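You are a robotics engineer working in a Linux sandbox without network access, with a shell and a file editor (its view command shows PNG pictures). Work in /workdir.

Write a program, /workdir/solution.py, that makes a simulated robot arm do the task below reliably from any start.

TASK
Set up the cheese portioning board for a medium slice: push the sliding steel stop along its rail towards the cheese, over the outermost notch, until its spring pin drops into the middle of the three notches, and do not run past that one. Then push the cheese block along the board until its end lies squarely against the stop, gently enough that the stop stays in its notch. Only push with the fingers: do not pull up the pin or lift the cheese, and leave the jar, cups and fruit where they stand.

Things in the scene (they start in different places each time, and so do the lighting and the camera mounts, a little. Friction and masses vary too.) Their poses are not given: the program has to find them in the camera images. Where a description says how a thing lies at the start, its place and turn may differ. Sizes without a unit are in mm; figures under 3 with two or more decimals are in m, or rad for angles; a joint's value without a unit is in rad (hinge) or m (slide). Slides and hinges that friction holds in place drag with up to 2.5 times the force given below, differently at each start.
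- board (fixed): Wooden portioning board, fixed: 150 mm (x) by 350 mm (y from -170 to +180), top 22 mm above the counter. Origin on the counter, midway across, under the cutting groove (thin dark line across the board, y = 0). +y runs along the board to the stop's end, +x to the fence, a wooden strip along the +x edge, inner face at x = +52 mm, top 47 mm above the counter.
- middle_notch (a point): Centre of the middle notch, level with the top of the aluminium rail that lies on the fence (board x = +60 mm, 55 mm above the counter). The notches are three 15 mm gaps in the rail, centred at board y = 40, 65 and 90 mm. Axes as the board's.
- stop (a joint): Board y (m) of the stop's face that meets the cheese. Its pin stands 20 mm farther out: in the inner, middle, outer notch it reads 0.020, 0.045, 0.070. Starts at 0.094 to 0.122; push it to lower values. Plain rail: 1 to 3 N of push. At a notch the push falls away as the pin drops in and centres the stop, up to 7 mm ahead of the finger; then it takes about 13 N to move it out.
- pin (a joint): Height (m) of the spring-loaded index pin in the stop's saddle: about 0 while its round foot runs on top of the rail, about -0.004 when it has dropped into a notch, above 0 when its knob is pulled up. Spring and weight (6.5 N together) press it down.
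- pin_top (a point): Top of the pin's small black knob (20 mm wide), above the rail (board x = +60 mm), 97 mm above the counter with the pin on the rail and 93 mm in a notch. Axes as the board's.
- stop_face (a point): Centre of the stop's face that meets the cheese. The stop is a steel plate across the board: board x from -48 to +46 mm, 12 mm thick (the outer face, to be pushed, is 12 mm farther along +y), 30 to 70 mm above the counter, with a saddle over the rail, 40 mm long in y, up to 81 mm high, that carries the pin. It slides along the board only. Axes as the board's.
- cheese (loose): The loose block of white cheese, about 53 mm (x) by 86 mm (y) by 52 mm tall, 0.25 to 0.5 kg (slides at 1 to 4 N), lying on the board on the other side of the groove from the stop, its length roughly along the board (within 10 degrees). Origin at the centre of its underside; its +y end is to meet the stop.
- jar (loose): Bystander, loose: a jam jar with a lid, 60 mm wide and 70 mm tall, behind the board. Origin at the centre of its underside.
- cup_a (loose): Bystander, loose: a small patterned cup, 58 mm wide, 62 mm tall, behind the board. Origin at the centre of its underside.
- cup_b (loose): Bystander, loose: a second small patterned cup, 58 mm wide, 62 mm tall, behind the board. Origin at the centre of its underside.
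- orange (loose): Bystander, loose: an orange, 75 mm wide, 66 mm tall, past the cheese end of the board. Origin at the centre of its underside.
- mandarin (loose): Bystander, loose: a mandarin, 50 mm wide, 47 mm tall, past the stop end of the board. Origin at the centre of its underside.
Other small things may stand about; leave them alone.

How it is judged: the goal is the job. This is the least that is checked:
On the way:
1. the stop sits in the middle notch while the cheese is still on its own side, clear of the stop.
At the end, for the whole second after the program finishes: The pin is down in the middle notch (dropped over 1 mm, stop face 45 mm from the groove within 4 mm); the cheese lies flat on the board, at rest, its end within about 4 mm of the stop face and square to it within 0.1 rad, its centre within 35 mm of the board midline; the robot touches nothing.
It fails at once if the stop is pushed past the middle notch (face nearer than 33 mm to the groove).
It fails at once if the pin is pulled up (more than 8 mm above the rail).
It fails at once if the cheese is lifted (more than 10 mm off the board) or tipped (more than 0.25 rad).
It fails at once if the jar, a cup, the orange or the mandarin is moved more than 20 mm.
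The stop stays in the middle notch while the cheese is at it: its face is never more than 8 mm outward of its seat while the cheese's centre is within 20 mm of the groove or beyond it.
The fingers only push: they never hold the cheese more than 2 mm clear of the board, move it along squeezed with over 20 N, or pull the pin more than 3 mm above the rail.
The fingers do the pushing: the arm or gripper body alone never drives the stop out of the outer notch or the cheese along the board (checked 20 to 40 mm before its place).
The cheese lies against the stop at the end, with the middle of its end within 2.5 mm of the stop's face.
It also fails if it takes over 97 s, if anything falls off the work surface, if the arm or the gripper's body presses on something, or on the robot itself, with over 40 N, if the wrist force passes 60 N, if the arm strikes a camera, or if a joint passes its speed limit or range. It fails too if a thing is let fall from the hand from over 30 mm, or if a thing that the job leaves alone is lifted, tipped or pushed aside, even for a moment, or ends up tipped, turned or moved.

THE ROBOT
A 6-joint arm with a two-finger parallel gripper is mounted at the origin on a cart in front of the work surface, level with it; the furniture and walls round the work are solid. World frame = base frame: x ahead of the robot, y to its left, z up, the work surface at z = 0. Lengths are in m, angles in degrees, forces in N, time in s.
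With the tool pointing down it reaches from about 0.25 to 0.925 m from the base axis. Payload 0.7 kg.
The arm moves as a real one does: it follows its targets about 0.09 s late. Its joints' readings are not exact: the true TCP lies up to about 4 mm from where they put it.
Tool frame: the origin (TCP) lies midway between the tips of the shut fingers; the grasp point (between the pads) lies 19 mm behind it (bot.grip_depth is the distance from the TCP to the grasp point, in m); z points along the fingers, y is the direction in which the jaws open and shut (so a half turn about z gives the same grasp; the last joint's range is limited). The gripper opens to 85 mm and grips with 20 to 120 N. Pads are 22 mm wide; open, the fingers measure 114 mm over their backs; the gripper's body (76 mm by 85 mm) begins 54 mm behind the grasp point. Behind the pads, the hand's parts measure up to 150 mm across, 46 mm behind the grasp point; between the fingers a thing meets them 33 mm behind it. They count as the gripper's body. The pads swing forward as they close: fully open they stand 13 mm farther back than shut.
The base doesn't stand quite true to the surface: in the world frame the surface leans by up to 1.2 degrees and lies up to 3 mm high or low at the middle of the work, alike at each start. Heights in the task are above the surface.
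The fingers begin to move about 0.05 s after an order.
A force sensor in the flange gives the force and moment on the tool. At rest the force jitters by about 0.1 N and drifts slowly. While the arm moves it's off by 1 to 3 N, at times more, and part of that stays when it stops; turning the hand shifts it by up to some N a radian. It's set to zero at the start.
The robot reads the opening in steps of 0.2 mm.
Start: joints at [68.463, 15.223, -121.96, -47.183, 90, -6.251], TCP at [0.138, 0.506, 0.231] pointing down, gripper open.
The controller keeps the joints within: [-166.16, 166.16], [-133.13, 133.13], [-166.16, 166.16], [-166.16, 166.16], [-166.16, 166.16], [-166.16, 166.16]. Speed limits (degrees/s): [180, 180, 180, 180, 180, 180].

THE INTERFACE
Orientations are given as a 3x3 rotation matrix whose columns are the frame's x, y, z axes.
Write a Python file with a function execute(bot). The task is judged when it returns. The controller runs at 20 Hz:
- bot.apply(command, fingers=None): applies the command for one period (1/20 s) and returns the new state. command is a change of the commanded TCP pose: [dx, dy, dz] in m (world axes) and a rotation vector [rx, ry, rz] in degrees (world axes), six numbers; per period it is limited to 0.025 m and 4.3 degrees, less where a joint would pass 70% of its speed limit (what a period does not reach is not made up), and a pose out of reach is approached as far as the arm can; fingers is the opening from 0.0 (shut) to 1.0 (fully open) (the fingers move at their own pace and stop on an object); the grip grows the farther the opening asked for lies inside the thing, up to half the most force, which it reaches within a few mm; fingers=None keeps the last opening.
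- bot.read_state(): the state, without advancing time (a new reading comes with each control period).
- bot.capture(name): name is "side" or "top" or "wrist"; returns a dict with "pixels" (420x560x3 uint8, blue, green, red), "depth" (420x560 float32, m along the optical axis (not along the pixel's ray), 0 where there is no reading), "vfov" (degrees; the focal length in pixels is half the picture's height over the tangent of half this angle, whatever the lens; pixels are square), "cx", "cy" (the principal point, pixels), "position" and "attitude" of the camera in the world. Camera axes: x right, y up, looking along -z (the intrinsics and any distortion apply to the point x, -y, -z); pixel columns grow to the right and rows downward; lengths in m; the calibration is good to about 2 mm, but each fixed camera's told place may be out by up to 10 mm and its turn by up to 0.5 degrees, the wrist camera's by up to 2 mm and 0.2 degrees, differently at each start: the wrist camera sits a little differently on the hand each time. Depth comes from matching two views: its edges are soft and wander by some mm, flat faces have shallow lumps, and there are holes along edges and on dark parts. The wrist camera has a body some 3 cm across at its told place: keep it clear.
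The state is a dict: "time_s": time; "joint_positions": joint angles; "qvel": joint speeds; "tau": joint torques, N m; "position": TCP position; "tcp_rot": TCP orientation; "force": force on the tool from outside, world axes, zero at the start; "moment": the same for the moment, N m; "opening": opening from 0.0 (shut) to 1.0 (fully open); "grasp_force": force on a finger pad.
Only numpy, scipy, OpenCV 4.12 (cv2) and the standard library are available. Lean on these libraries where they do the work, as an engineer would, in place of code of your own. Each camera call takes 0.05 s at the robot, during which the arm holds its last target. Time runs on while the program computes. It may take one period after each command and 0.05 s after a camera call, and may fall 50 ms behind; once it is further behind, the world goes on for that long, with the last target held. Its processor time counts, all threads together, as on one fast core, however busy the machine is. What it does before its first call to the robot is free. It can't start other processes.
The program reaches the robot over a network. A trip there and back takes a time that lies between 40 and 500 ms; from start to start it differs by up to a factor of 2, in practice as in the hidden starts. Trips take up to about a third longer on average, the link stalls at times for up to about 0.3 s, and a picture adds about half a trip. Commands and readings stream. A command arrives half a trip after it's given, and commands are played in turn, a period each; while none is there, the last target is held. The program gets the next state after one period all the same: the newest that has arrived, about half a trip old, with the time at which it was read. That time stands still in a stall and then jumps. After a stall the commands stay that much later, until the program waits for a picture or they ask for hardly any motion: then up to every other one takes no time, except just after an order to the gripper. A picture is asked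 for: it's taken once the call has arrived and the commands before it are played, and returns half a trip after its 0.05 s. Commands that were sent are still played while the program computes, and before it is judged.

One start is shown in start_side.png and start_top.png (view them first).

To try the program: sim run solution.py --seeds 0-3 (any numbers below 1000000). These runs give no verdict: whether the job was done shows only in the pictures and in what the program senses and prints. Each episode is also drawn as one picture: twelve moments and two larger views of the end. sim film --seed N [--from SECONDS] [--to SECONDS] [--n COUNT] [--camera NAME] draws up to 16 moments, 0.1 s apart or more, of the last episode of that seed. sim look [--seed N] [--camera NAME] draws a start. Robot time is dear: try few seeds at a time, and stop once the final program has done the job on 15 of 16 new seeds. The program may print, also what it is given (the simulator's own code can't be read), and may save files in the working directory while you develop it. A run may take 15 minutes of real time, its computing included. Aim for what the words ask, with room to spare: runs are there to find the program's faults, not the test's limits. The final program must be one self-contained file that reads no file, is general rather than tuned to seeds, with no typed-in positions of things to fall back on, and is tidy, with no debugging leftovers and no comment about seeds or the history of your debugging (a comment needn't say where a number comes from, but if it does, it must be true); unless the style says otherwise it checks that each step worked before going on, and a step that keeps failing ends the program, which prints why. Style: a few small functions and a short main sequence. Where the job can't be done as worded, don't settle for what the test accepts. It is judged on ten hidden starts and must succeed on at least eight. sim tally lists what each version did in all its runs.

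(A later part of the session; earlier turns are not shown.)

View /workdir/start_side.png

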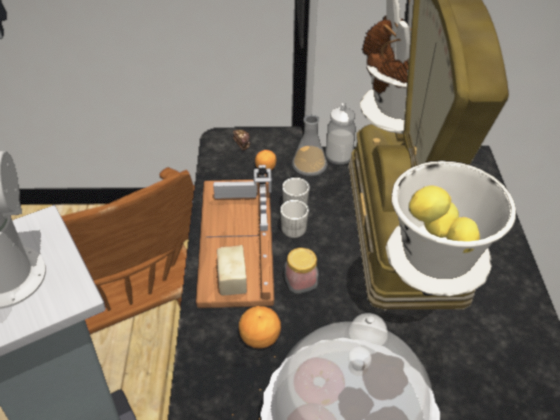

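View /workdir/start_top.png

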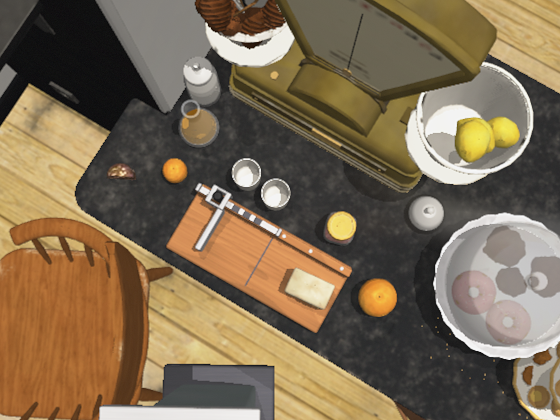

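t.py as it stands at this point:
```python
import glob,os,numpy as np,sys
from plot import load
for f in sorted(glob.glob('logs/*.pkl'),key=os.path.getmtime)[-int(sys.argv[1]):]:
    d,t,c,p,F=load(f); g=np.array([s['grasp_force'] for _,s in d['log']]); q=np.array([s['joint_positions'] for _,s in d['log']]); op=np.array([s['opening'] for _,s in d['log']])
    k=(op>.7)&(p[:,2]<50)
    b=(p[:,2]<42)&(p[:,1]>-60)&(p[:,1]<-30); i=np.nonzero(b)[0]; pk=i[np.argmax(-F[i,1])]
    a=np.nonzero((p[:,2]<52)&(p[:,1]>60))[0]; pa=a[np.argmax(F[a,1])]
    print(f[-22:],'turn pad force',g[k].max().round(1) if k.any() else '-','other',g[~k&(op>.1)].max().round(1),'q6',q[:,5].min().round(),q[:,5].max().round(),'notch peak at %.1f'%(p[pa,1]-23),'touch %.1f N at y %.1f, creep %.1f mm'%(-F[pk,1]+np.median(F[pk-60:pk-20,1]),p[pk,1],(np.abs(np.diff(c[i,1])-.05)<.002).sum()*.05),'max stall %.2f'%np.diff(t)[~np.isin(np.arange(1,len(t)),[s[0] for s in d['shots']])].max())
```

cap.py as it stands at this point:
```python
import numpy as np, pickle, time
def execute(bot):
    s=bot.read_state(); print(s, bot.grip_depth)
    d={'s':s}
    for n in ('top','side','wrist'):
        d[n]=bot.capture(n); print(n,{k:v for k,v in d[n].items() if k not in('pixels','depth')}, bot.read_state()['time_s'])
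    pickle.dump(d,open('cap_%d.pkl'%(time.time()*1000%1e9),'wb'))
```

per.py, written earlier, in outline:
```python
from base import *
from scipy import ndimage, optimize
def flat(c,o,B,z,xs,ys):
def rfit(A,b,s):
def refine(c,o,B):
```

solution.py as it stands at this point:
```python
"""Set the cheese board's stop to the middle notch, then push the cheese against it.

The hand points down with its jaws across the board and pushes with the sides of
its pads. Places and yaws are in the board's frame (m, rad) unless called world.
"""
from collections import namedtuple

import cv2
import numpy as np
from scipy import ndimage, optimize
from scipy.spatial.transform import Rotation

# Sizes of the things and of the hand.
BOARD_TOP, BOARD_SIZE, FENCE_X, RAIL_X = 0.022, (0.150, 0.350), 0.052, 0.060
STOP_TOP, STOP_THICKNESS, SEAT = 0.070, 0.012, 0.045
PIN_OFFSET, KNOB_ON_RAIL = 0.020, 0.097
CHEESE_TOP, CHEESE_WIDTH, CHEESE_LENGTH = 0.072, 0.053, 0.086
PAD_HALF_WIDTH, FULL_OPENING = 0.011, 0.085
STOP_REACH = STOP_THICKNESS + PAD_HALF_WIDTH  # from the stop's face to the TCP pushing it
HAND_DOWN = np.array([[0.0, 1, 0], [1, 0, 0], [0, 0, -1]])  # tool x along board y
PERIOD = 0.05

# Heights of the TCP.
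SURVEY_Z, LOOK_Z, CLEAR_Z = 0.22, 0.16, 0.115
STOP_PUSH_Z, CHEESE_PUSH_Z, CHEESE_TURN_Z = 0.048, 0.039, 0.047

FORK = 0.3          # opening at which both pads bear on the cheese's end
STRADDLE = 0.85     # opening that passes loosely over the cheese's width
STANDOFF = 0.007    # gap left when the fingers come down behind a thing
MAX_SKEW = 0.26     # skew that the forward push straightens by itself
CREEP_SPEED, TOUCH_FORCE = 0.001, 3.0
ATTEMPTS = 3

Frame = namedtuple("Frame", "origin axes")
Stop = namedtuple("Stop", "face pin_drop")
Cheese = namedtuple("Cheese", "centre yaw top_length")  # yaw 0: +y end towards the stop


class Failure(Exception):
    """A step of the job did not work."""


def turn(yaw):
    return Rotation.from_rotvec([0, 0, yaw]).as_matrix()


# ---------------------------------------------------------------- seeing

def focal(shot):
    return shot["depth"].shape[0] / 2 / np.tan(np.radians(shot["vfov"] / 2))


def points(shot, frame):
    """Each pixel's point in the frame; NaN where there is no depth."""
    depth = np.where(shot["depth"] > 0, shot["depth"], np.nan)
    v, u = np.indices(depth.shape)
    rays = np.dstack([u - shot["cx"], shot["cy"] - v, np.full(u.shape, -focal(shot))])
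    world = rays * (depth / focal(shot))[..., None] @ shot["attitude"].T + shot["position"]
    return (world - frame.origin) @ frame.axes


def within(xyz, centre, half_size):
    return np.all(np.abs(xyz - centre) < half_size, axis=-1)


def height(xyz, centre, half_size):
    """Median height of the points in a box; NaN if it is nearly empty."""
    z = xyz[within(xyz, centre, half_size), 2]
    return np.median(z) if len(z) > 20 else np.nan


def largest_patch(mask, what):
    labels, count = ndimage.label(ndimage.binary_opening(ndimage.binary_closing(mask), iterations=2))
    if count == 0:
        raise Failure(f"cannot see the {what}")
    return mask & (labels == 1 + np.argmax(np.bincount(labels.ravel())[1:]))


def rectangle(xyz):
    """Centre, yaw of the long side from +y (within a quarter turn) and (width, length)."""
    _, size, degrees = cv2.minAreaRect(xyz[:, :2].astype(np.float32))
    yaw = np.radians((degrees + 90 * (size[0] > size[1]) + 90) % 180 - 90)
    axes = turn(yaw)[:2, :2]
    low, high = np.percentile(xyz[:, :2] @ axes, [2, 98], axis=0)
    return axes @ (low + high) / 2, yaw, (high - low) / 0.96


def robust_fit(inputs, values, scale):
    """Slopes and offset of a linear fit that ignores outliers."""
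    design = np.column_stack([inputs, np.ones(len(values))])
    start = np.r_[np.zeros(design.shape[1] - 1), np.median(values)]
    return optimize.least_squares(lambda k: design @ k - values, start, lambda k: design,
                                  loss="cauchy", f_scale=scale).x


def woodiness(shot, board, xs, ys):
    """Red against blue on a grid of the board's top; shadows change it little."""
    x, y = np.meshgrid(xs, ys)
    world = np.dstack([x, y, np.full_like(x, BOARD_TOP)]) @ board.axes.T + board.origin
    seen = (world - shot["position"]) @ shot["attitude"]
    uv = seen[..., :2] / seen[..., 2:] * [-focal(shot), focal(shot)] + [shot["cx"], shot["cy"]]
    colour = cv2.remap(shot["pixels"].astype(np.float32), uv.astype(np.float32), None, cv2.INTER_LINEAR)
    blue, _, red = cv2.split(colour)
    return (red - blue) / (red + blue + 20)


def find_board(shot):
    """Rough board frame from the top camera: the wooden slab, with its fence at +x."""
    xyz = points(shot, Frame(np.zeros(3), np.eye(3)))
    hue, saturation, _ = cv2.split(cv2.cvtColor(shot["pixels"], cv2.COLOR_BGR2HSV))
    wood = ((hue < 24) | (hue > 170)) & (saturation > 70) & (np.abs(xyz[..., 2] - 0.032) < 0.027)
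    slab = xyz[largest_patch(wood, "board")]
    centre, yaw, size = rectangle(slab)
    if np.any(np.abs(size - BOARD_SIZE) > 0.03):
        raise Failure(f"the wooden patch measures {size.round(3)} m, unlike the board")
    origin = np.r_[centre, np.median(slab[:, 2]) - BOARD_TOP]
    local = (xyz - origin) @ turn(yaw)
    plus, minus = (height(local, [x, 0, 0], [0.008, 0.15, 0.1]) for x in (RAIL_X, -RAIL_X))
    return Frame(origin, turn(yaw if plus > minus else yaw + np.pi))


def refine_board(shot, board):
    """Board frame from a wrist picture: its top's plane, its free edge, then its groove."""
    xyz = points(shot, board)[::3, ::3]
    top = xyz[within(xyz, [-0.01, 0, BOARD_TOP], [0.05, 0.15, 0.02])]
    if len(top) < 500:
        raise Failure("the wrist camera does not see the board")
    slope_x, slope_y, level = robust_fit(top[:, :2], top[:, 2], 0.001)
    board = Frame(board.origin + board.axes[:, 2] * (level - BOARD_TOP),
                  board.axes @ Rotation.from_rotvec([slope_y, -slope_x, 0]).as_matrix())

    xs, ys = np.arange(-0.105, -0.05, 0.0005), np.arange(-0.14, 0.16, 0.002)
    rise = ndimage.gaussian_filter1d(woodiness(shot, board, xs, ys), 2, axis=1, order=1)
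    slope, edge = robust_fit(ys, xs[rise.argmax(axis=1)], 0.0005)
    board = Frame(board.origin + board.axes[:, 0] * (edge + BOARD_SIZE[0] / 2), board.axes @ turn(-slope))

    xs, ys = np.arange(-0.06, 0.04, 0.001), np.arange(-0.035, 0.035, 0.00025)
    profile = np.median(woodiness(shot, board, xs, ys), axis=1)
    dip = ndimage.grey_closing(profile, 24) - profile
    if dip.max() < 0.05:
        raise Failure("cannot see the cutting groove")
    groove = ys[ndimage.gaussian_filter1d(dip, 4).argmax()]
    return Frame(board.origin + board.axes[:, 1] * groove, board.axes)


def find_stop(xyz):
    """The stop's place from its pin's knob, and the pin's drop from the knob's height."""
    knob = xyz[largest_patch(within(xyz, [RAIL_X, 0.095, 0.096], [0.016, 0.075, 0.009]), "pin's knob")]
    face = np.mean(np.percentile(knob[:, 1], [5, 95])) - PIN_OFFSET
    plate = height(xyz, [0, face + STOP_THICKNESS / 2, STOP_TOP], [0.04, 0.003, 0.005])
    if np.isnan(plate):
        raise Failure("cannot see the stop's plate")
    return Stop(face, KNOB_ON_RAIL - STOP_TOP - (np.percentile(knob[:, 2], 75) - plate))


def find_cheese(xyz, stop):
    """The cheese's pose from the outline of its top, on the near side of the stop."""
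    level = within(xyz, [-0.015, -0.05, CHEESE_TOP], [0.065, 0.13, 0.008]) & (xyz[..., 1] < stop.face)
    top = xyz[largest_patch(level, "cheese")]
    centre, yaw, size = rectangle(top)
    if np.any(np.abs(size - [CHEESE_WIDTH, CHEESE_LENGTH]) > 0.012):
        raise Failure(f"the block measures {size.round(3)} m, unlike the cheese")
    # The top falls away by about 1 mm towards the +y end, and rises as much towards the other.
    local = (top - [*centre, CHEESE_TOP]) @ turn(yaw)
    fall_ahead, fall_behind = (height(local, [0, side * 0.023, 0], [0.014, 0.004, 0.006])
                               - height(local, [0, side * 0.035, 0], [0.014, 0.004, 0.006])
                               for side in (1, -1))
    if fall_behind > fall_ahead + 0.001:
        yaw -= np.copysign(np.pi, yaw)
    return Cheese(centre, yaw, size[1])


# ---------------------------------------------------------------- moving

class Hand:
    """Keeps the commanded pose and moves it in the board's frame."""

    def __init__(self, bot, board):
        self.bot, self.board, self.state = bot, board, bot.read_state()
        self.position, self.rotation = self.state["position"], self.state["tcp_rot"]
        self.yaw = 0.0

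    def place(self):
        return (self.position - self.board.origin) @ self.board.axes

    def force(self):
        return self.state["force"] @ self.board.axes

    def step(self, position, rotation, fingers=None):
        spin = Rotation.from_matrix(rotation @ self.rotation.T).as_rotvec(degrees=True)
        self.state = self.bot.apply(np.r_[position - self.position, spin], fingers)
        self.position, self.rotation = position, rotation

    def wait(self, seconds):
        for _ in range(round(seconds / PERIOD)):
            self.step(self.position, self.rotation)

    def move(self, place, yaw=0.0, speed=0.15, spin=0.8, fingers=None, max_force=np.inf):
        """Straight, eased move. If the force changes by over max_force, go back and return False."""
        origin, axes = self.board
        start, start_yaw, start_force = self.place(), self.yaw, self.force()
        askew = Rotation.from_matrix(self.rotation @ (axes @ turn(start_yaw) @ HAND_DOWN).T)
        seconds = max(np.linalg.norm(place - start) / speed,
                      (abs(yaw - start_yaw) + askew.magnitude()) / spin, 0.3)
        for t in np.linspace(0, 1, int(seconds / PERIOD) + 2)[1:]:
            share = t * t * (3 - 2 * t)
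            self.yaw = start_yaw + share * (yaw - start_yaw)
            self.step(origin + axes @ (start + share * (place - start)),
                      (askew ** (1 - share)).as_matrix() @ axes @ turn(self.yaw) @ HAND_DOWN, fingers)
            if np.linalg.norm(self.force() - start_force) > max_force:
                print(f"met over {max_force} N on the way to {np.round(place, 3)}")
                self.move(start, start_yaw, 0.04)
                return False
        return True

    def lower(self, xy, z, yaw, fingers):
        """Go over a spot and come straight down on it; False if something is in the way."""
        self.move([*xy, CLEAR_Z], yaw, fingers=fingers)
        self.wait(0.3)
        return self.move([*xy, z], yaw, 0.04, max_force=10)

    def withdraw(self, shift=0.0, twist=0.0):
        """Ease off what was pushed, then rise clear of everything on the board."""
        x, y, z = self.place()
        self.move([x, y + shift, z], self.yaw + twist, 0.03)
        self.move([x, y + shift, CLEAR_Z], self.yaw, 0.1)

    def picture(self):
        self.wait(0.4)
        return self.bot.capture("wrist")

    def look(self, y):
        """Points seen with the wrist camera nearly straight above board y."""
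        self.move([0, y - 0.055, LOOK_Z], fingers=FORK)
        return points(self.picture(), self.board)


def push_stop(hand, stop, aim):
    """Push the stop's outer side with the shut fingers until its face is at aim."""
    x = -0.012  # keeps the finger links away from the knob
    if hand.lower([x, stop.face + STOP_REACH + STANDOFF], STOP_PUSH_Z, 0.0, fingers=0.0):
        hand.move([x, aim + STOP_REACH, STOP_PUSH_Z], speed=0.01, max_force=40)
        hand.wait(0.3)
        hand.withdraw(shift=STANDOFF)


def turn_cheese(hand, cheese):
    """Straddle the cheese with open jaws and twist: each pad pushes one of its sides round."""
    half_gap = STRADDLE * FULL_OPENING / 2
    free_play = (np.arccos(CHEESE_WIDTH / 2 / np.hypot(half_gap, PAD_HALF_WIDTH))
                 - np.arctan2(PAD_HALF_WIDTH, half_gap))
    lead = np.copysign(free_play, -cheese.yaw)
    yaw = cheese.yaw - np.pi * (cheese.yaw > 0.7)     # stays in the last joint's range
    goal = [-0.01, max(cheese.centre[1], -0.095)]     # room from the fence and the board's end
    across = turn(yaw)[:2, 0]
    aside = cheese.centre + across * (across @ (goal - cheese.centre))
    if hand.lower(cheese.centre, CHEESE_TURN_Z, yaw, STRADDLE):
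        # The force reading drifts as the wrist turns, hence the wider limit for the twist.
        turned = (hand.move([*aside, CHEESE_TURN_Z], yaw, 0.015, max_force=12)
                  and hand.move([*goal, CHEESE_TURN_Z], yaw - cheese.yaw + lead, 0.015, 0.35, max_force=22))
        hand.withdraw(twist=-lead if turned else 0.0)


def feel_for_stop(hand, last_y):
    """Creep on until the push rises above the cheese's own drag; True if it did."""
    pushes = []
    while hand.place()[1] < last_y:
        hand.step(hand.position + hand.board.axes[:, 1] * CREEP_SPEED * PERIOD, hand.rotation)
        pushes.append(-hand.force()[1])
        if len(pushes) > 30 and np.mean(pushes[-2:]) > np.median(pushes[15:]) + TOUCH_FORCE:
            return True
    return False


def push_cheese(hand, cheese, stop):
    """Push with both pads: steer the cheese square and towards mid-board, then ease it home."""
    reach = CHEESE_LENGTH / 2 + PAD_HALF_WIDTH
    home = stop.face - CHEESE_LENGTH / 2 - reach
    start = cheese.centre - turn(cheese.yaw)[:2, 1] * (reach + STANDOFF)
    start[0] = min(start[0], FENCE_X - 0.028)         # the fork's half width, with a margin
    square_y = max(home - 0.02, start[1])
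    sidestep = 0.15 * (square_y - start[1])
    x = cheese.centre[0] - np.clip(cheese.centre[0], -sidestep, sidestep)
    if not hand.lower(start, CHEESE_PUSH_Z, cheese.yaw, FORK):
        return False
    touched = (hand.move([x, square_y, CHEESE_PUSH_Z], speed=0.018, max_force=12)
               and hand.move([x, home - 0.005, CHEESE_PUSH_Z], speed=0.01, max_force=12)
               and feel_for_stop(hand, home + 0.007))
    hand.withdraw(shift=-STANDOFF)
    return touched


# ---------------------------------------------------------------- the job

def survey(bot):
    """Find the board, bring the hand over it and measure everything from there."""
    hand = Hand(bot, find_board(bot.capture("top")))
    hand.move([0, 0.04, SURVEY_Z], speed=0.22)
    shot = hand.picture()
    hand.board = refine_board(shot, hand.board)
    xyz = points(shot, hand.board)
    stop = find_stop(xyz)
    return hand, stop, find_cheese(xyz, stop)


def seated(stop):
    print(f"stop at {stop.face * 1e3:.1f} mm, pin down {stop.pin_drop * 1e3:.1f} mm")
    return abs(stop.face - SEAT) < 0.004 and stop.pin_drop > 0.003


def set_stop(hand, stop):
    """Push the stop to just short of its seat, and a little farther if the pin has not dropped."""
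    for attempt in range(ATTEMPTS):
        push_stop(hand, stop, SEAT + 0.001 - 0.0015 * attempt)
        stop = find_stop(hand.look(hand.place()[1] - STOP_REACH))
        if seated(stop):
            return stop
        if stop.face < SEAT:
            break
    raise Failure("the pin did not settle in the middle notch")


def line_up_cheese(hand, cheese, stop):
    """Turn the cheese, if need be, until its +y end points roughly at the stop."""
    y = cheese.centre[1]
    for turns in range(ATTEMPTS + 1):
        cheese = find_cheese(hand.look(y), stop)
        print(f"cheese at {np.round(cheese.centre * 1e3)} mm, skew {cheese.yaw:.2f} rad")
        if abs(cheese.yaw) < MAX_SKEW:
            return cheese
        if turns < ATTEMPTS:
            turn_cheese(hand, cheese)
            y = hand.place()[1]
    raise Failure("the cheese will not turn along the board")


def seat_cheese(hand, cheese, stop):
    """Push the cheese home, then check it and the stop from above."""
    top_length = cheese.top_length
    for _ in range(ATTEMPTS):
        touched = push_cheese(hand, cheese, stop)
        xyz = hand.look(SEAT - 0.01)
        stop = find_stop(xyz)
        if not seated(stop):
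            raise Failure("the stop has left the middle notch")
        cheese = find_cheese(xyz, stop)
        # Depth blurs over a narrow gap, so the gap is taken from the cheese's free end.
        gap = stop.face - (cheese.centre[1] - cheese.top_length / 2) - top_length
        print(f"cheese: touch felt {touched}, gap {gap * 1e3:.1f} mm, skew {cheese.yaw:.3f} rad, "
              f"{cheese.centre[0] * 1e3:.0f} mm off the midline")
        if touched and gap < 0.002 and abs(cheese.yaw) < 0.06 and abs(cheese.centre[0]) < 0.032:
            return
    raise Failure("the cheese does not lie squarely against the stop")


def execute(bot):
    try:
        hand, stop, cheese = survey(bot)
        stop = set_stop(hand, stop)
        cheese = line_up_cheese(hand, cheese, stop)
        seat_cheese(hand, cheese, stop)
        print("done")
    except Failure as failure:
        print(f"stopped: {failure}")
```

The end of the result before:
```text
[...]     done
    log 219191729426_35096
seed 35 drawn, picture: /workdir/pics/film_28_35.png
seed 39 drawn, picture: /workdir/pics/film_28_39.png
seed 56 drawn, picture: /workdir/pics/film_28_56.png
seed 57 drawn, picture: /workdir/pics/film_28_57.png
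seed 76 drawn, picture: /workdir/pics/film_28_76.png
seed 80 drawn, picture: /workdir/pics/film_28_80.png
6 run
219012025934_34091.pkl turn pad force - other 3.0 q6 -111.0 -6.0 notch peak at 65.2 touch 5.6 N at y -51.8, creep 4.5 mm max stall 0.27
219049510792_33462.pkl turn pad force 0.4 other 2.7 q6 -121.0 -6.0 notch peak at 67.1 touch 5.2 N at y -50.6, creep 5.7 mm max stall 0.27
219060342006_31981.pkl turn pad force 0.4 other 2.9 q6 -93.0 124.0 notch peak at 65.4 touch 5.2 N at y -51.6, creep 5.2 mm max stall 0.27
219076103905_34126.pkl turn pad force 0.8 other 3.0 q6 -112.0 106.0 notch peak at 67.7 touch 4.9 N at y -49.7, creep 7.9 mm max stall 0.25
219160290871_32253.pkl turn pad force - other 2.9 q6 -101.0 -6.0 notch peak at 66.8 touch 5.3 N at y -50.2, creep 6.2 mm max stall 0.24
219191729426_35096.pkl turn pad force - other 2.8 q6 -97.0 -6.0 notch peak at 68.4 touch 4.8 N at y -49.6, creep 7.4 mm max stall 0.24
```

```bash
cd /workdir; cat > t.py <<'E'
import pickle,glob,os
from solution import *
for f in sorted(glob.glob('logs/*.pkl'),key=os.path.getmtime):
    d=pickle.load(open(f,'rb')); b=Frame(*d['board']); sh=[s[2] for s in d['shots']]
    p=np.median(woodiness(sh[1],b,np.arange(-.06,.04,.001),np.arange(-.035,.035,.00025)),1); dip=ndimage.grey_closing(p,24)-p
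    top=points(sh[0],b); hsv=cv2.cvtColor(sh[0]['pixels'],cv2.COLOR_BGR2HSV); H=hsv[within(top,[-.02,.04,.022],[.03,.04,.015])]
    kn=[]
    for c in sh[1:3]+sh[-1:]:
        x=points(c,b); m=within(x,[RAIL_X,.095,.096],[.016,.075,.009])
        kn.append(int(largest_patch(m,'').sum()) if m.sum()>50 else 0)
    print(f[-12:],'groove %.2f next %.2f'%(dip.max(),np.r_[dip[:120],dip[160:]].max()),'hue',np.percentile(H[:,0],95),'sat',np.percentile(H[:,1],5),'knob px',kn)
E
python3 t.py; sim film --seed 56 --from 20 --to 25 --n 8 --camera wrist
```

```text
16861044.pkl groove 0.32 next 0.00 hue 13.0 sat 127.0 knob px [685, 1073, 1119]
16873235.pkl groove 0.33 next 0.00 hue 13.0 sat 118.0 knob px [595, 1023, 1058]
16932067.pkl groove 0.38 next 0.00 hue 14.0 sat 123.2 knob px [658, 932, 1131]
18017060.pkl groove 0.37 next 0.00 hue 13.0 sat 149.0 knob px [726, 0, 0]
18018275.pkl groove 0.34 next 0.01 hue 14.0 sat 148.0 knob px [602, 0, 0]
18019946.pkl groove 0.34 next 0.00 hue 14.0 sat 126.55000000000001 knob px [740, 0, 0]
18021145.pkl groove 0.35 next 0.00 hue 14.0 sat 148.0 knob px [739, 0, 0]
18060322.pkl groove 0.31 next 0.01 hue 14.0 sat 146.0 knob px [769, 0, 0]
18061978.pkl groove 0.26 next 0.00 hue 17.0 sat 118.2 knob px [733, 0, 0]
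18068066.pkl groove 0.32 next 0.00 hue 15.0 sat 145.0 knob px [781, 0, 0]
18097752.pkl groove 0.35 next 0.00 hue 14.0 sat 144.0 knob px [748, 0, 0]
95_36092.pkl groove 0.26 next 0.00 hue 17.0 sat 118.2 knob px [733, 1036, 1160]
67_32727.pkl groove 0.35 next 0.00 hue 13.0 sat 129.8 knob px [770, 1055, 1064]
51_32913.pkl groove 0.35 next 0.00 hue 14.0 sat 148.0 knob px [739, 981, 991]
34_34091.pkl groove 0.31 next 0.00 hue 14.0 sat 148.0 knob px [648, 1029, 1106]
92_33462.pkl groove 0.35 next 0.00 hue 14.0 sat 147.0 knob px [691, 995, 1136]
06_31981.pkl groove 0.37 next 0.00 hue 13.0 sat 149.0 knob px [726, 944, 1065]
05_34126.pkl groove 0.34 next 0.01 hue 14.0 sat 148.0 knob px [602, 986, 978]
71_32253.pkl groove 0.35 next 0.00 hue 14.0 sat 111.0 knob px [699, 1028, 1112]
26_35096.pkl groove 0.36 next 0.00 hue 14.0 sat 103.1 knob px [568, 1003, 1141]
picture: /workdir/pics/part_2_56.png
```

View /workdir/pics/part_2_56.png

View /workdir/pics/film_28_56.png

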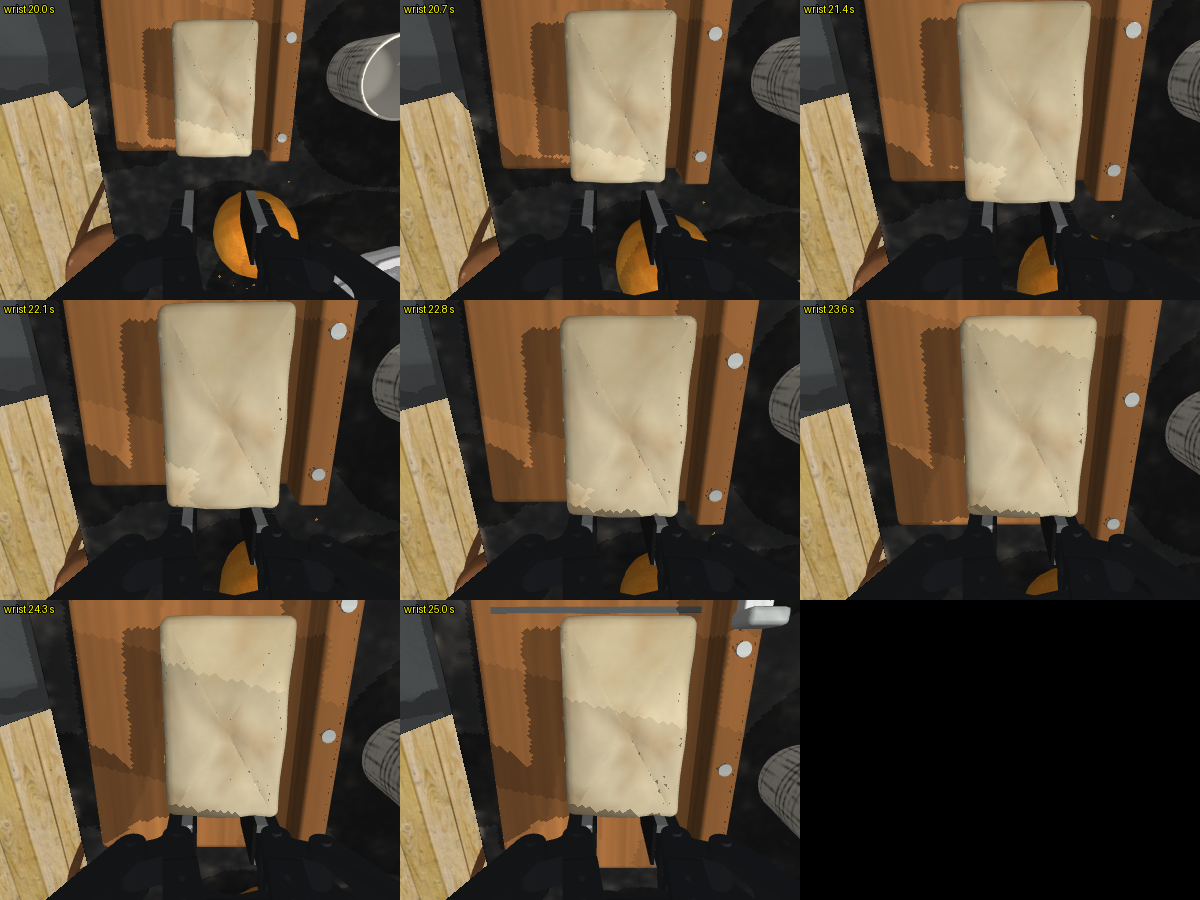

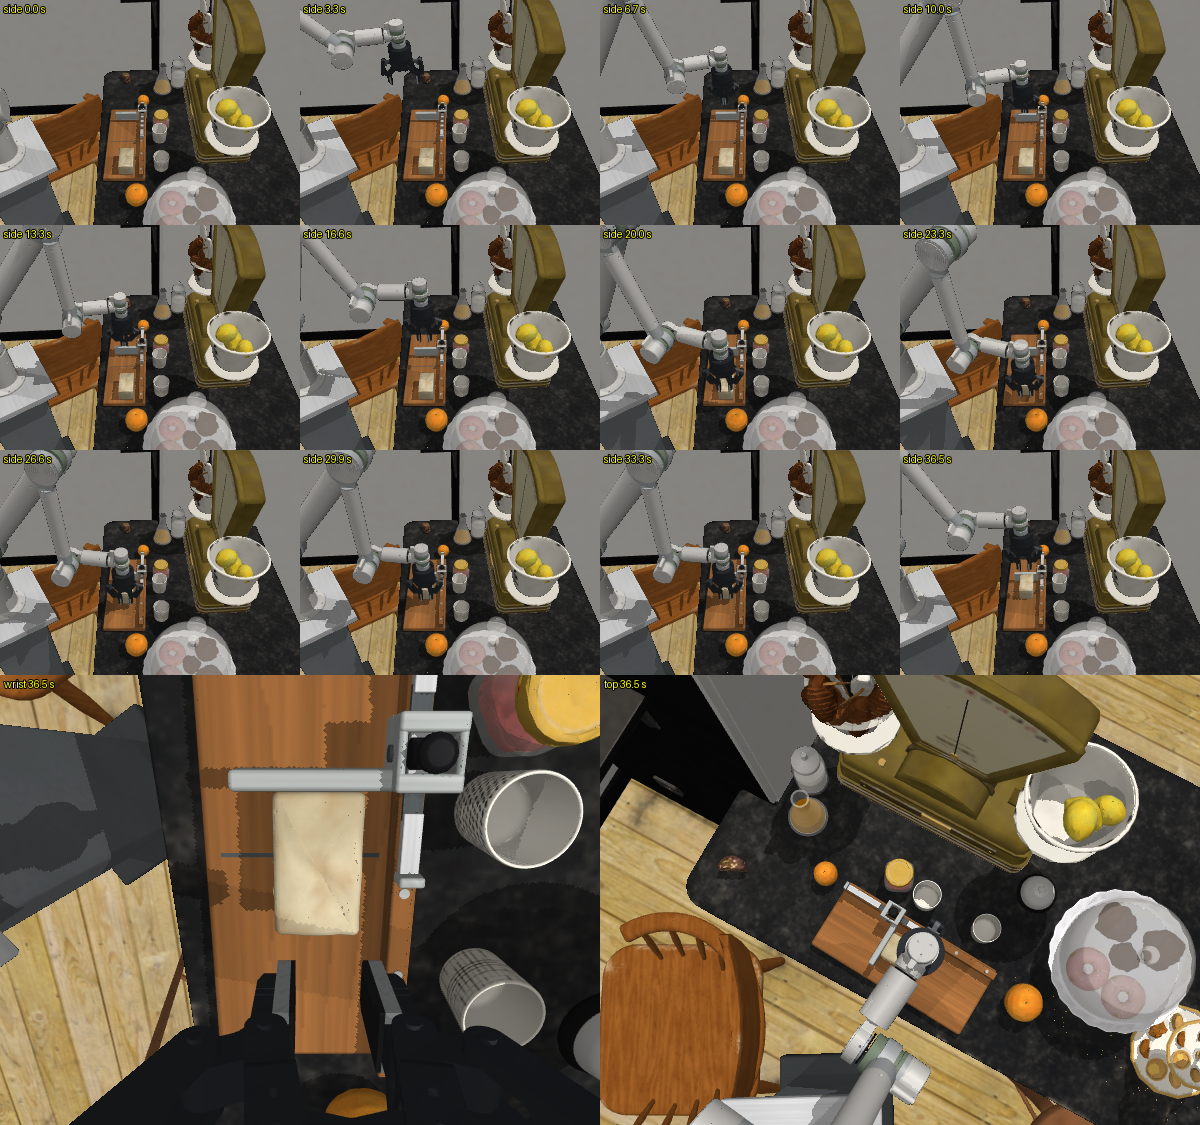

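```bash
cd /workdir; sim run solution.py --seeds 92 | grep -v printed; sim run solution.py --seeds 5000-5007 | grep -v printed
```

```text
seed 92: ran (54.51 s)
  peaks (forces smoothed over 0.04 s; joint_speed as a share of its limit): {'wrist_N': 21.48, 'joint_speed': 0.38}
    stop at 46.5 mm, pin down 4.3 mm
    cheese at [ -14. -107.] mm, skew -2.69 rad
    cheese at [ -9. -85.] mm, skew -0.03 rad
    stop at 45.9 mm, pin down 4.5 mm
    cheese: touch felt True, gap -0.1 mm, skew 0.006 rad, -0 mm off the midline
    done
seed 92 drawn, picture: /workdir/pics/film_29_92.png
1 run
seed 5000: ran (37.34 s)
  peaks (forces smoothed over 0.04 s; joint_speed as a share of its limit): {'wrist_N': 27.7, 'joint_speed': 0.28}
    stop at 45.4 mm, pin down 4.3 mm
    cheese at [ -0. -96.] mm, skew -0.03 rad
    stop at 45.5 mm, pin down 4.3 mm
    cheese: touch felt True, gap 0.6 mm, skew -0.001 rad, 0 mm off the midline
    done
seed 5001: ran (58.73 s)
  peaks (forces smoothed over 0.04 s; joint_speed as a share of its limit): {'wrist_N': 32.39, 'joint_speed': 0.38}
    stop at 45.6 mm, pin down 4.3 mm
    cheese at [-30. -91.] mm, skew -3.09 rad
    cheese at [ -7. -81.] mm, skew -0.02 rad
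    stop at 45.7 mm, pin down 4.4 mm
    cheese: touch felt True, gap 0.1 mm, skew -0.001 rad, -1 mm off the midline
    done
seed 5002: ran (1.67 s)
  peaks (forces smoothed over 0.04 s; joint_speed as a share of its limit): {'wrist_N': 0.02, 'joint_speed': 0.0}
    stopped: the wooden patch measures [0.146 0.398] m, unlike the board
seed 5003: ran (1.57 s)
  peaks (forces smoothed over 0.04 s; joint_speed as a share of its limit): {'wrist_N': 0.02, 'joint_speed': 0.0}
    stopped: the wooden patch measures [0.213 0.479] m, unlike the board
seed 5004: ran (36.93 s)
  peaks (forces smoothed over 0.04 s; joint_speed as a share of its limit): {'wrist_N': 32.32, 'joint_speed': 0.28}
    stop at 45.6 mm, pin down 4.3 mm
    cheese at [  -2. -101.] mm, skew 0.13 rad
    stop at 45.9 mm, pin down 4.4 mm
    cheese: touch felt True, gap 0.7 mm, skew -0.004 rad, 0 mm off the midline
    done
seed 5005: ran (38.01 s)
  peaks (forces smoothed over 0.04 s; joint_speed as a share of its limit): {'wrist_N': 27.13, 'joint_speed': 0.29}
    stop at 46.0 mm, pin down 4.3 mm
    cheese at [  1. -99.] mm, skew -0.13 rad
    stop at 46.6 mm, pin down 4.2 mm
    cheese: touch felt True, gap 0.7 mm, skew 0.007 rad, 1 mm off the midline
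    done
seed 5006: ran (38.78 s)
  peaks (forces smoothed over 0.04 s; joint_speed as a share of its limit): {'wrist_N': 31.78, 'joint_speed': 0.29}
    stop at 45.4 mm, pin down 4.1 mm
    cheese at [ -2. -89.] mm, skew -0.02 rad
    stop at 45.2 mm, pin down 4.4 mm
    cheese: touch felt True, gap 0.9 mm, skew -0.004 rad, 0 mm off the midline
    done
seed 5007: ran (39.19 s)
  peaks (forces smoothed over 0.04 s; joint_speed as a share of its limit): {'wrist_N': 29.27, 'joint_speed': 0.29}
    stop at 45.6 mm, pin down 4.3 mm
    cheese at [   3. -103.] mm, skew 0.05 rad
    stop at 45.9 mm, pin down 4.3 mm
    cheese: touch felt True, gap 0.4 mm, skew -0.000 rad, 0 mm off the midline
    done
seed 5000 drawn, picture: /workdir/pics/film_37_5000.png
seed 5001 drawn, picture: /workdir/pics/film_37_5001.png
seed 5004 drawn, picture: /workdir/pics/film_37_5004.png
seed 5005 drawn, picture: /workdir/pics/film_37_5005.png
seed 5006 drawn, picture: /workdir/pics/film_37_5006.png
seed 5007 drawn, picture: /workdir/pics/film_37_5007.png
8 run
```

```bash
cd /workdir; mkdir -p tops; cat > cap.py <<'E'
import pickle
def execute(bot):
    c=bot.capture('top'); n='tops/%d_%d.pkl'%(c['position'][0]*1e6,c['position'][2]*1e6); pickle.dump(c,open(n,'wb')); print(n)
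E
sim run cap.py --seeds 5002,5003 | grep tops > bad.txt; cat bad.txt; sim run cap.py --seeds 11,25,28,41,45,48,51,58,65,68,70,71,79,86,87,93,96,97 | tail -1
cat > t.py <<'E'
import pickle
from solution import *
ims=[]
for f in open('bad.txt').read().split():
    shot=pickle.load(open(f,'rb')); xyz = points(shot, Frame(np.zeros(3), np.eye(3)))
    hue, saturation, _ = cv2.split(cv2.cvtColor(shot["pixels"], cv2.COLOR_BGR2HSV))
    wood = ((hue < 24) | (hue > 170)) & (saturation > 70) & (np.abs(xyz[..., 2] - 0.032) < 0.027)
    m=largest_patch(wood,''); im=shot['pixels'].copy(); im[wood]=(255,0,0); im[m]=(0,255,0)
    z=cv2.applyColorMap(np.clip(np.nan_to_num(xyz[...,2]+.02)/.1*255,0,255).astype(np.uint8),cv2.COLORMAP_TURBO)
    ims.append(np.hstack([shot['pixels'],im,z]))
cv2.imwrite('a.png',np.vstack(ims))
E
python3 t.py
```

View /workdir/a.png

```text
    tops/348623_1419311.pkl
    tops/332236_1385375.pkl
18 run
```

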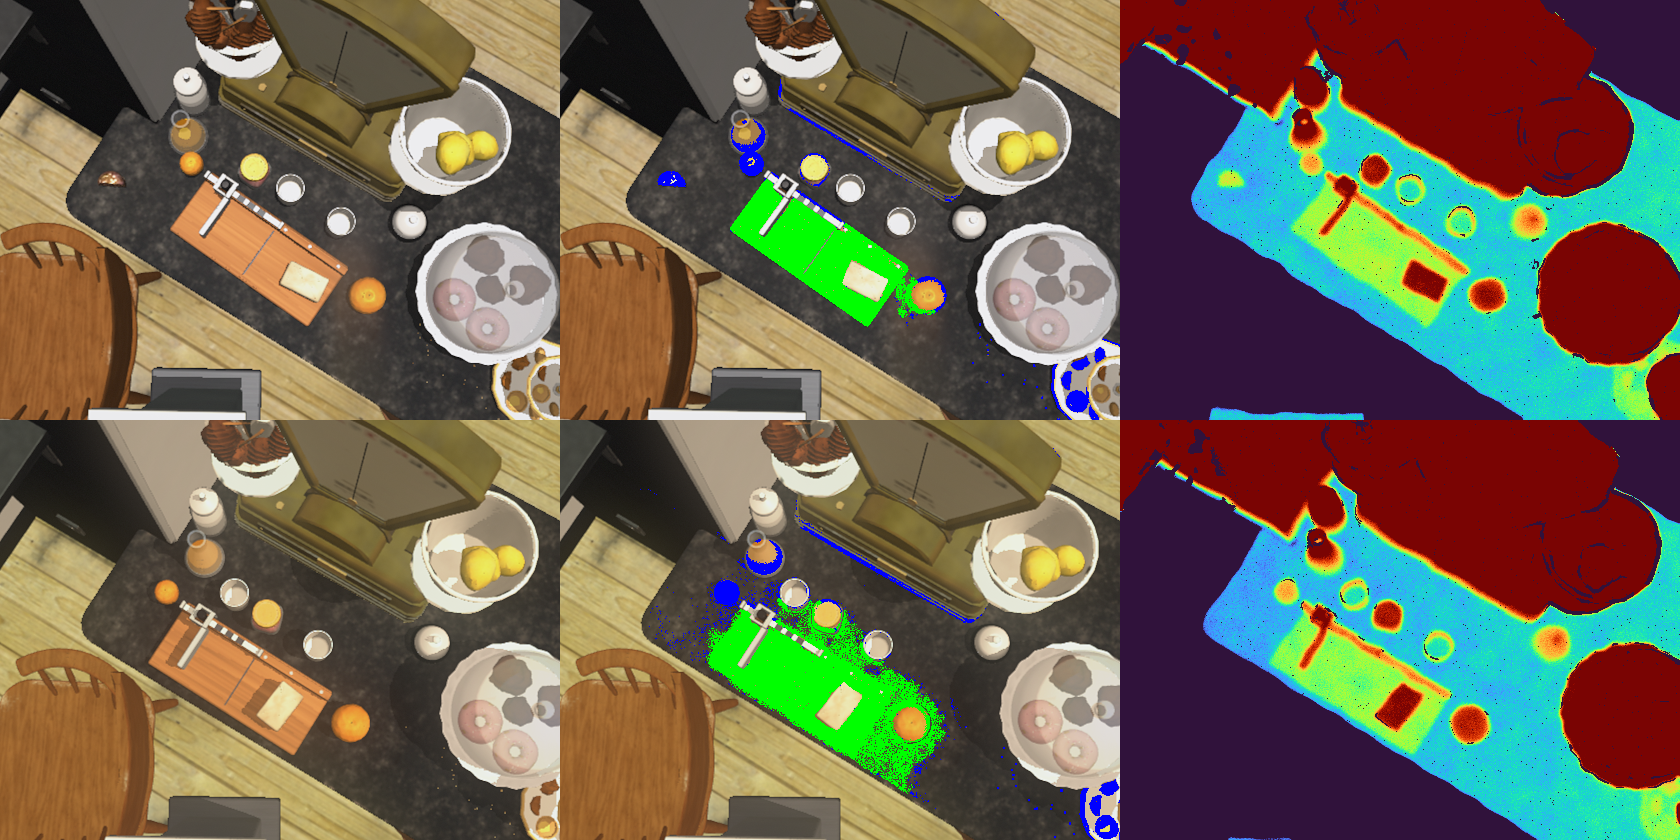

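```bash
cd /workdir; python3 - <<'E'
s=open('solution.py').read()
a=s.index('def find_board'); b=s.index('def refine_board')
s=s[:a]+'''def level(frame, surface, z):
    """Tilt and raise the frame so that the surface's points lie at height z in it."""
    if len(surface) < 500:
        raise Failure("cannot see enough of the counter or the board")
    slope_x, slope_y, offset = robust_fit(surface[:, :2], surface[:, 2], 0.001)
    return Frame(frame.origin + frame.axes[:, 2] * (offset - z),
                 frame.axes @ Rotation.from_rotvec([slope_y, -slope_x, 0]).as_matrix())


def find_board(shot):
    """Rough board frame from the top camera: the wide wooden slab, with its fence at +x."""
    world = Frame(np.zeros(3), np.eye(3))
    xyz = points(shot, world)[::5, ::5]
    counter = level(world, xyz[np.abs(xyz[..., 2]) < 0.02], 0.0)
    xyz = points(shot, counter)
    raised = ndimage.binary_closing(xyz[..., 2] > BOARD_TOP / 2, iterations=3)
    span = int(0.1 * focal(shot) / shot["position"][2]) | 1  # wider than any fruit or cup
    wide = cv2.morphologyEx(raised.astype(np.uint8), cv2.MORPH_OPEN,
                            cv2.getStructuringElement(cv2.MORPH_ELLIPSE, (span, span))) > 0
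    hue, saturation, _ = cv2.split(cv2.cvtColor(shot["pixels"], cv2.COLOR_BGR2HSV))
    wood = ((hue < 24) | (hue > 170)) & (saturation > 60) & (xyz[..., 2] < 0.06)
    centre, yaw, size = rectangle(xyz[largest_patch(wide & wood, "board")])
    if np.any(np.abs(size - BOARD_SIZE) > 0.04):
        raise Failure(f"the wooden patch measures {size.round(3)} m, unlike the board")
    local = (xyz - [*centre, 0]) @ turn(yaw)
    plus, minus = (height(local, [x, 0, 0], [0.008, 0.15, 0.1]) for x in (RAIL_X, -RAIL_X))
    return Frame(counter.origin + counter.axes @ [*centre, 0],
                 counter.axes @ turn(yaw if plus > minus else yaw + np.pi))


'''+s[b:]
a=s.index('    top = xyz[within(xyz, [-0.01, 0, BOARD_TOP]'); b=s.index('    xs, ys = np.arange(-0.105')
s=s[:a]+'''    board = level(board, xyz[within(xyz, [-0.01, 0, BOARD_TOP], [0.05, 0.15, 0.02])], BOARD_TOP)

'''+s[b:]
s=s.replace('''    level = within(xyz, [-0.015, -0.05, CHEESE_TOP], [0.065, 0.13, 0.008]) & (xyz[..., 1] < stop.face)
    top = xyz[largest_patch(level, "cheese")]''','''    band = within(xyz, [-0.015, -0.05, CHEESE_TOP], [0.065, 0.13, 0.008]) & (xyz[..., 1] < stop.face)
    top = xyz[largest_patch(band, "cheese")]''')
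open('solution.py','w').write(s)
E
cat > t.py <<'E'
import pickle,glob,os,time,solution
from solution import *
np.set_printoptions(precision=1,suppress=True)
R=solution.rectangle; last=[]
def rect(x): r=R(x); last.append(r[2]*1e3); return r
solution.rectangle=rect
ims=[]
for f in sorted(glob.glob('tops/*.pkl')):
    c=pickle.load(open(f,'rb')); t=time.process_time(); b=find_board(c); print(f,last[-1],np.degrees(np.arctan2(b.axes[1,0],b.axes[0,0])).round(1),np.degrees(b.axes[:2,2]),round(time.process_time()-t,2))
    from per import flat
    im=flat(c,*b,.022,np.arange(-.12,.12,.0015),np.arange(.26,-.26,-.0015)); cv2.rectangle(im,(30,57),(130,290),(0,255,0)); ims.append(im)
cv2.imwrite('a.png',np.vstack([np.hstack(ims[:10]),np.hstack(ims[10:20])]))
for f in sorted(glob.glob('logs/*.pkl')):
    d=pickle.load(open(f,'rb')); b0=find_board(d['shots'][0][2]); o,B=d['board']; b=refine_board(d['shots'][1][2],b0)
    print(last[-1],(b0.origin-o)@B*1e3,Rotation.from_matrix(B.T@b0.axes).as_rotvec(degrees=True),(b.origin-o)*1e3,Rotation.from_matrix(B.T@b.axes).as_rotvec(degrees=True))
E
python3 t.py
```

View /workdir/a.png

```text
tops/310671_1402541.pkl [143.6 340.6] -31.2 [0.4 0.3] 0.26
tops/315542_1412047.pkl [141.3 348.3] -28.5 [0.5 0.3] 0.2
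tops/315621_1384473.pkl [143.7 345.8] -34.4 [0.3 0.4] 0.22
tops/321410_1380242.pkl [145.4 344.3] -39.2 [0.5 0.6] 0.22
tops/323793_1394764.pkl [140.5 341.3] -38.3 [0.4 0.2] 0.21
tops/325784_1407811.pkl [140.6 341.9] -26.9 [0.3 0.1] 0.17
tops/325943_1395649.pkl [141.2 342.8] -28.2 [-0.1  0.6] 0.17
tops/327007_1399408.pkl [148.1 346.4] -36.0 [0.6 0.6] 0.17
tops/328341_1389311.pkl [144.1 346.2] -40.1 [0.3 0.5] 0.18
tops/330363_1384768.pkl [142.4 345.5] -29.0 [0.7 0.3] 0.2
tops/332236_1385375.pkl [144.7 342.6] -31.3 [0.1 0.7] 0.19
tops/336624_1398454.pkl [142.7 340.6] -28.0 [-0.1  0.7] 0.21
tops/337002_1413088.pkl [143.2 342.8] -28.5 [-0.1  0.6] 0.18
tops/337950_1396310.pkl [146.5 345.8] -31.6 [0.6 0.3] 0.17
tops/340641_1411047.pkl [139.7 341.9] -28.4 [0.2 0.5] 0.16
tops/346306_1403814.pkl [143.9 341.8] -32.9 [0.3 0.3] 0.18
tops/348623_1419311.pkl [143.2 341.1] -33.3 [-0.   0.4] 0.19
tops/350909_1399509.pkl [142.1 344.3] -27.9 [0.1 0.5] 0.18
tops/352443_1410302.pkl [143.3 342.9] -36.6 [0.4 0.8] 0.18
tops/354446_1411698.pkl [144.9 347.4] -31.8 [-0.2  0.3] 0.17
[142.6 340.7] [-13.2  10.7  -2.9] [ 0.3  0.1 -0.5] [0. 0. 0.] [ 0.  -0.1  0. ]
[142.6 339.6] [1.  4.9 2.7] [-0.1 -0.2 -0.1] [-0.  -0.1 -0. ] [-0.  -0.  -0.1]
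[144.9 346.1] [ 2.4 11.4  4.3] [ 0.1 -0.  -0.3] [-0.  -0.1  0. ] [-0. -0. -0.]
[144.4 339.6] [ 1.9  3.5 -5.5] [-0.  -0.4 -0.4] [-0.  0.  0.] [ 0. -0. -0.]
[140.1 345.4] [-6.2  2.5  9.2] [0.1 0.  2.6] [-0.   0.1 -0. ] [ 0. -0.  0.]
[141.1 344.4] [-0.8 15.5 -7.7] [ 0.  -0.1  1. ] [-0.1  0.  -0. ] [ 0. -0.  0.]
[141.  341.4] [-1.4  0.3 -1.4] [ 0.1 -0.1 -0.9] [ 0.  0. -0.] [ 0.  0. -0.]
[140.8 347.1] [ 3.9 -7.6 -4.9] [-0.3 -0.2 -0.8] [ 0.1  0.2 -0. ] [ 0.  0. -0.]
[143.7 343.3] [ 2.6 12.3  0.7] [0.3 0.1 0.7] [-0.1 -0.2  0. ] [-0.  0. -0.]
[143.3 342.4] [-6.5 -1.6 -4.1] [-0.1  0.3 -0.2] [ 0.1  0.1 -0. ] [ 0. -0.  0.]
[145.4 343.7] [  0.4   0.9 -10.3] [-0.1 -0.5 -0.6] [-0. -0.  0.] [ 0. -0. -0.]
[143.7 343.3] [ 2.6 12.3  0.7] [0.3 0.1 0.7] [-0.1 -0.2  0. ] [-0.  0. -0.]
[144.2 345.3] [-16.4   6.    0.8] [-0.   0.4 -0.6] [0.1 0.1 0. ] [-0. -0. -0.]
[141.  341.4] [-1.4  0.3 -1.4] [ 0.1 -0.1 -0.9] [ 0.  0. -0.] [ 0.  0. -0.]
[143.6 337.1] [ 5.5 -2.2  7.1] [-0.2 -0.2 -0.5] [0.1 0.1 0. ] [ 0. -0.  0.]
[144.5 344.3] [ 1.7 -1.2  6. ] [-0.2 -0.5 -0.4] [-0.1 -0.2  0. ] [-0. -0.  0.]
[144.4 339.6] [ 1.9  3.5 -5.5] [-0.  -0.4 -0.4] [-0.  0.  0.] [ 0. -0. -0.]
[140.1 345.4] [-6.2  2.5  9.2] [0.1 0.  2.6] [-0.   0.1 -0. ] [ 0. -0.  0.]
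[143.  346.2] [-5.3  7.2 -0.1] [ 0.2 -0.2 -0.2] [0.1 0.2 0. ] [-0. -0. -0.]
[144.4 345.7] [-4.3 16.2 -3.1] [ 0.5 -0.1 -0. ] [ 0.1 -0.1  0. ] [ 0. -0.  0.]
```

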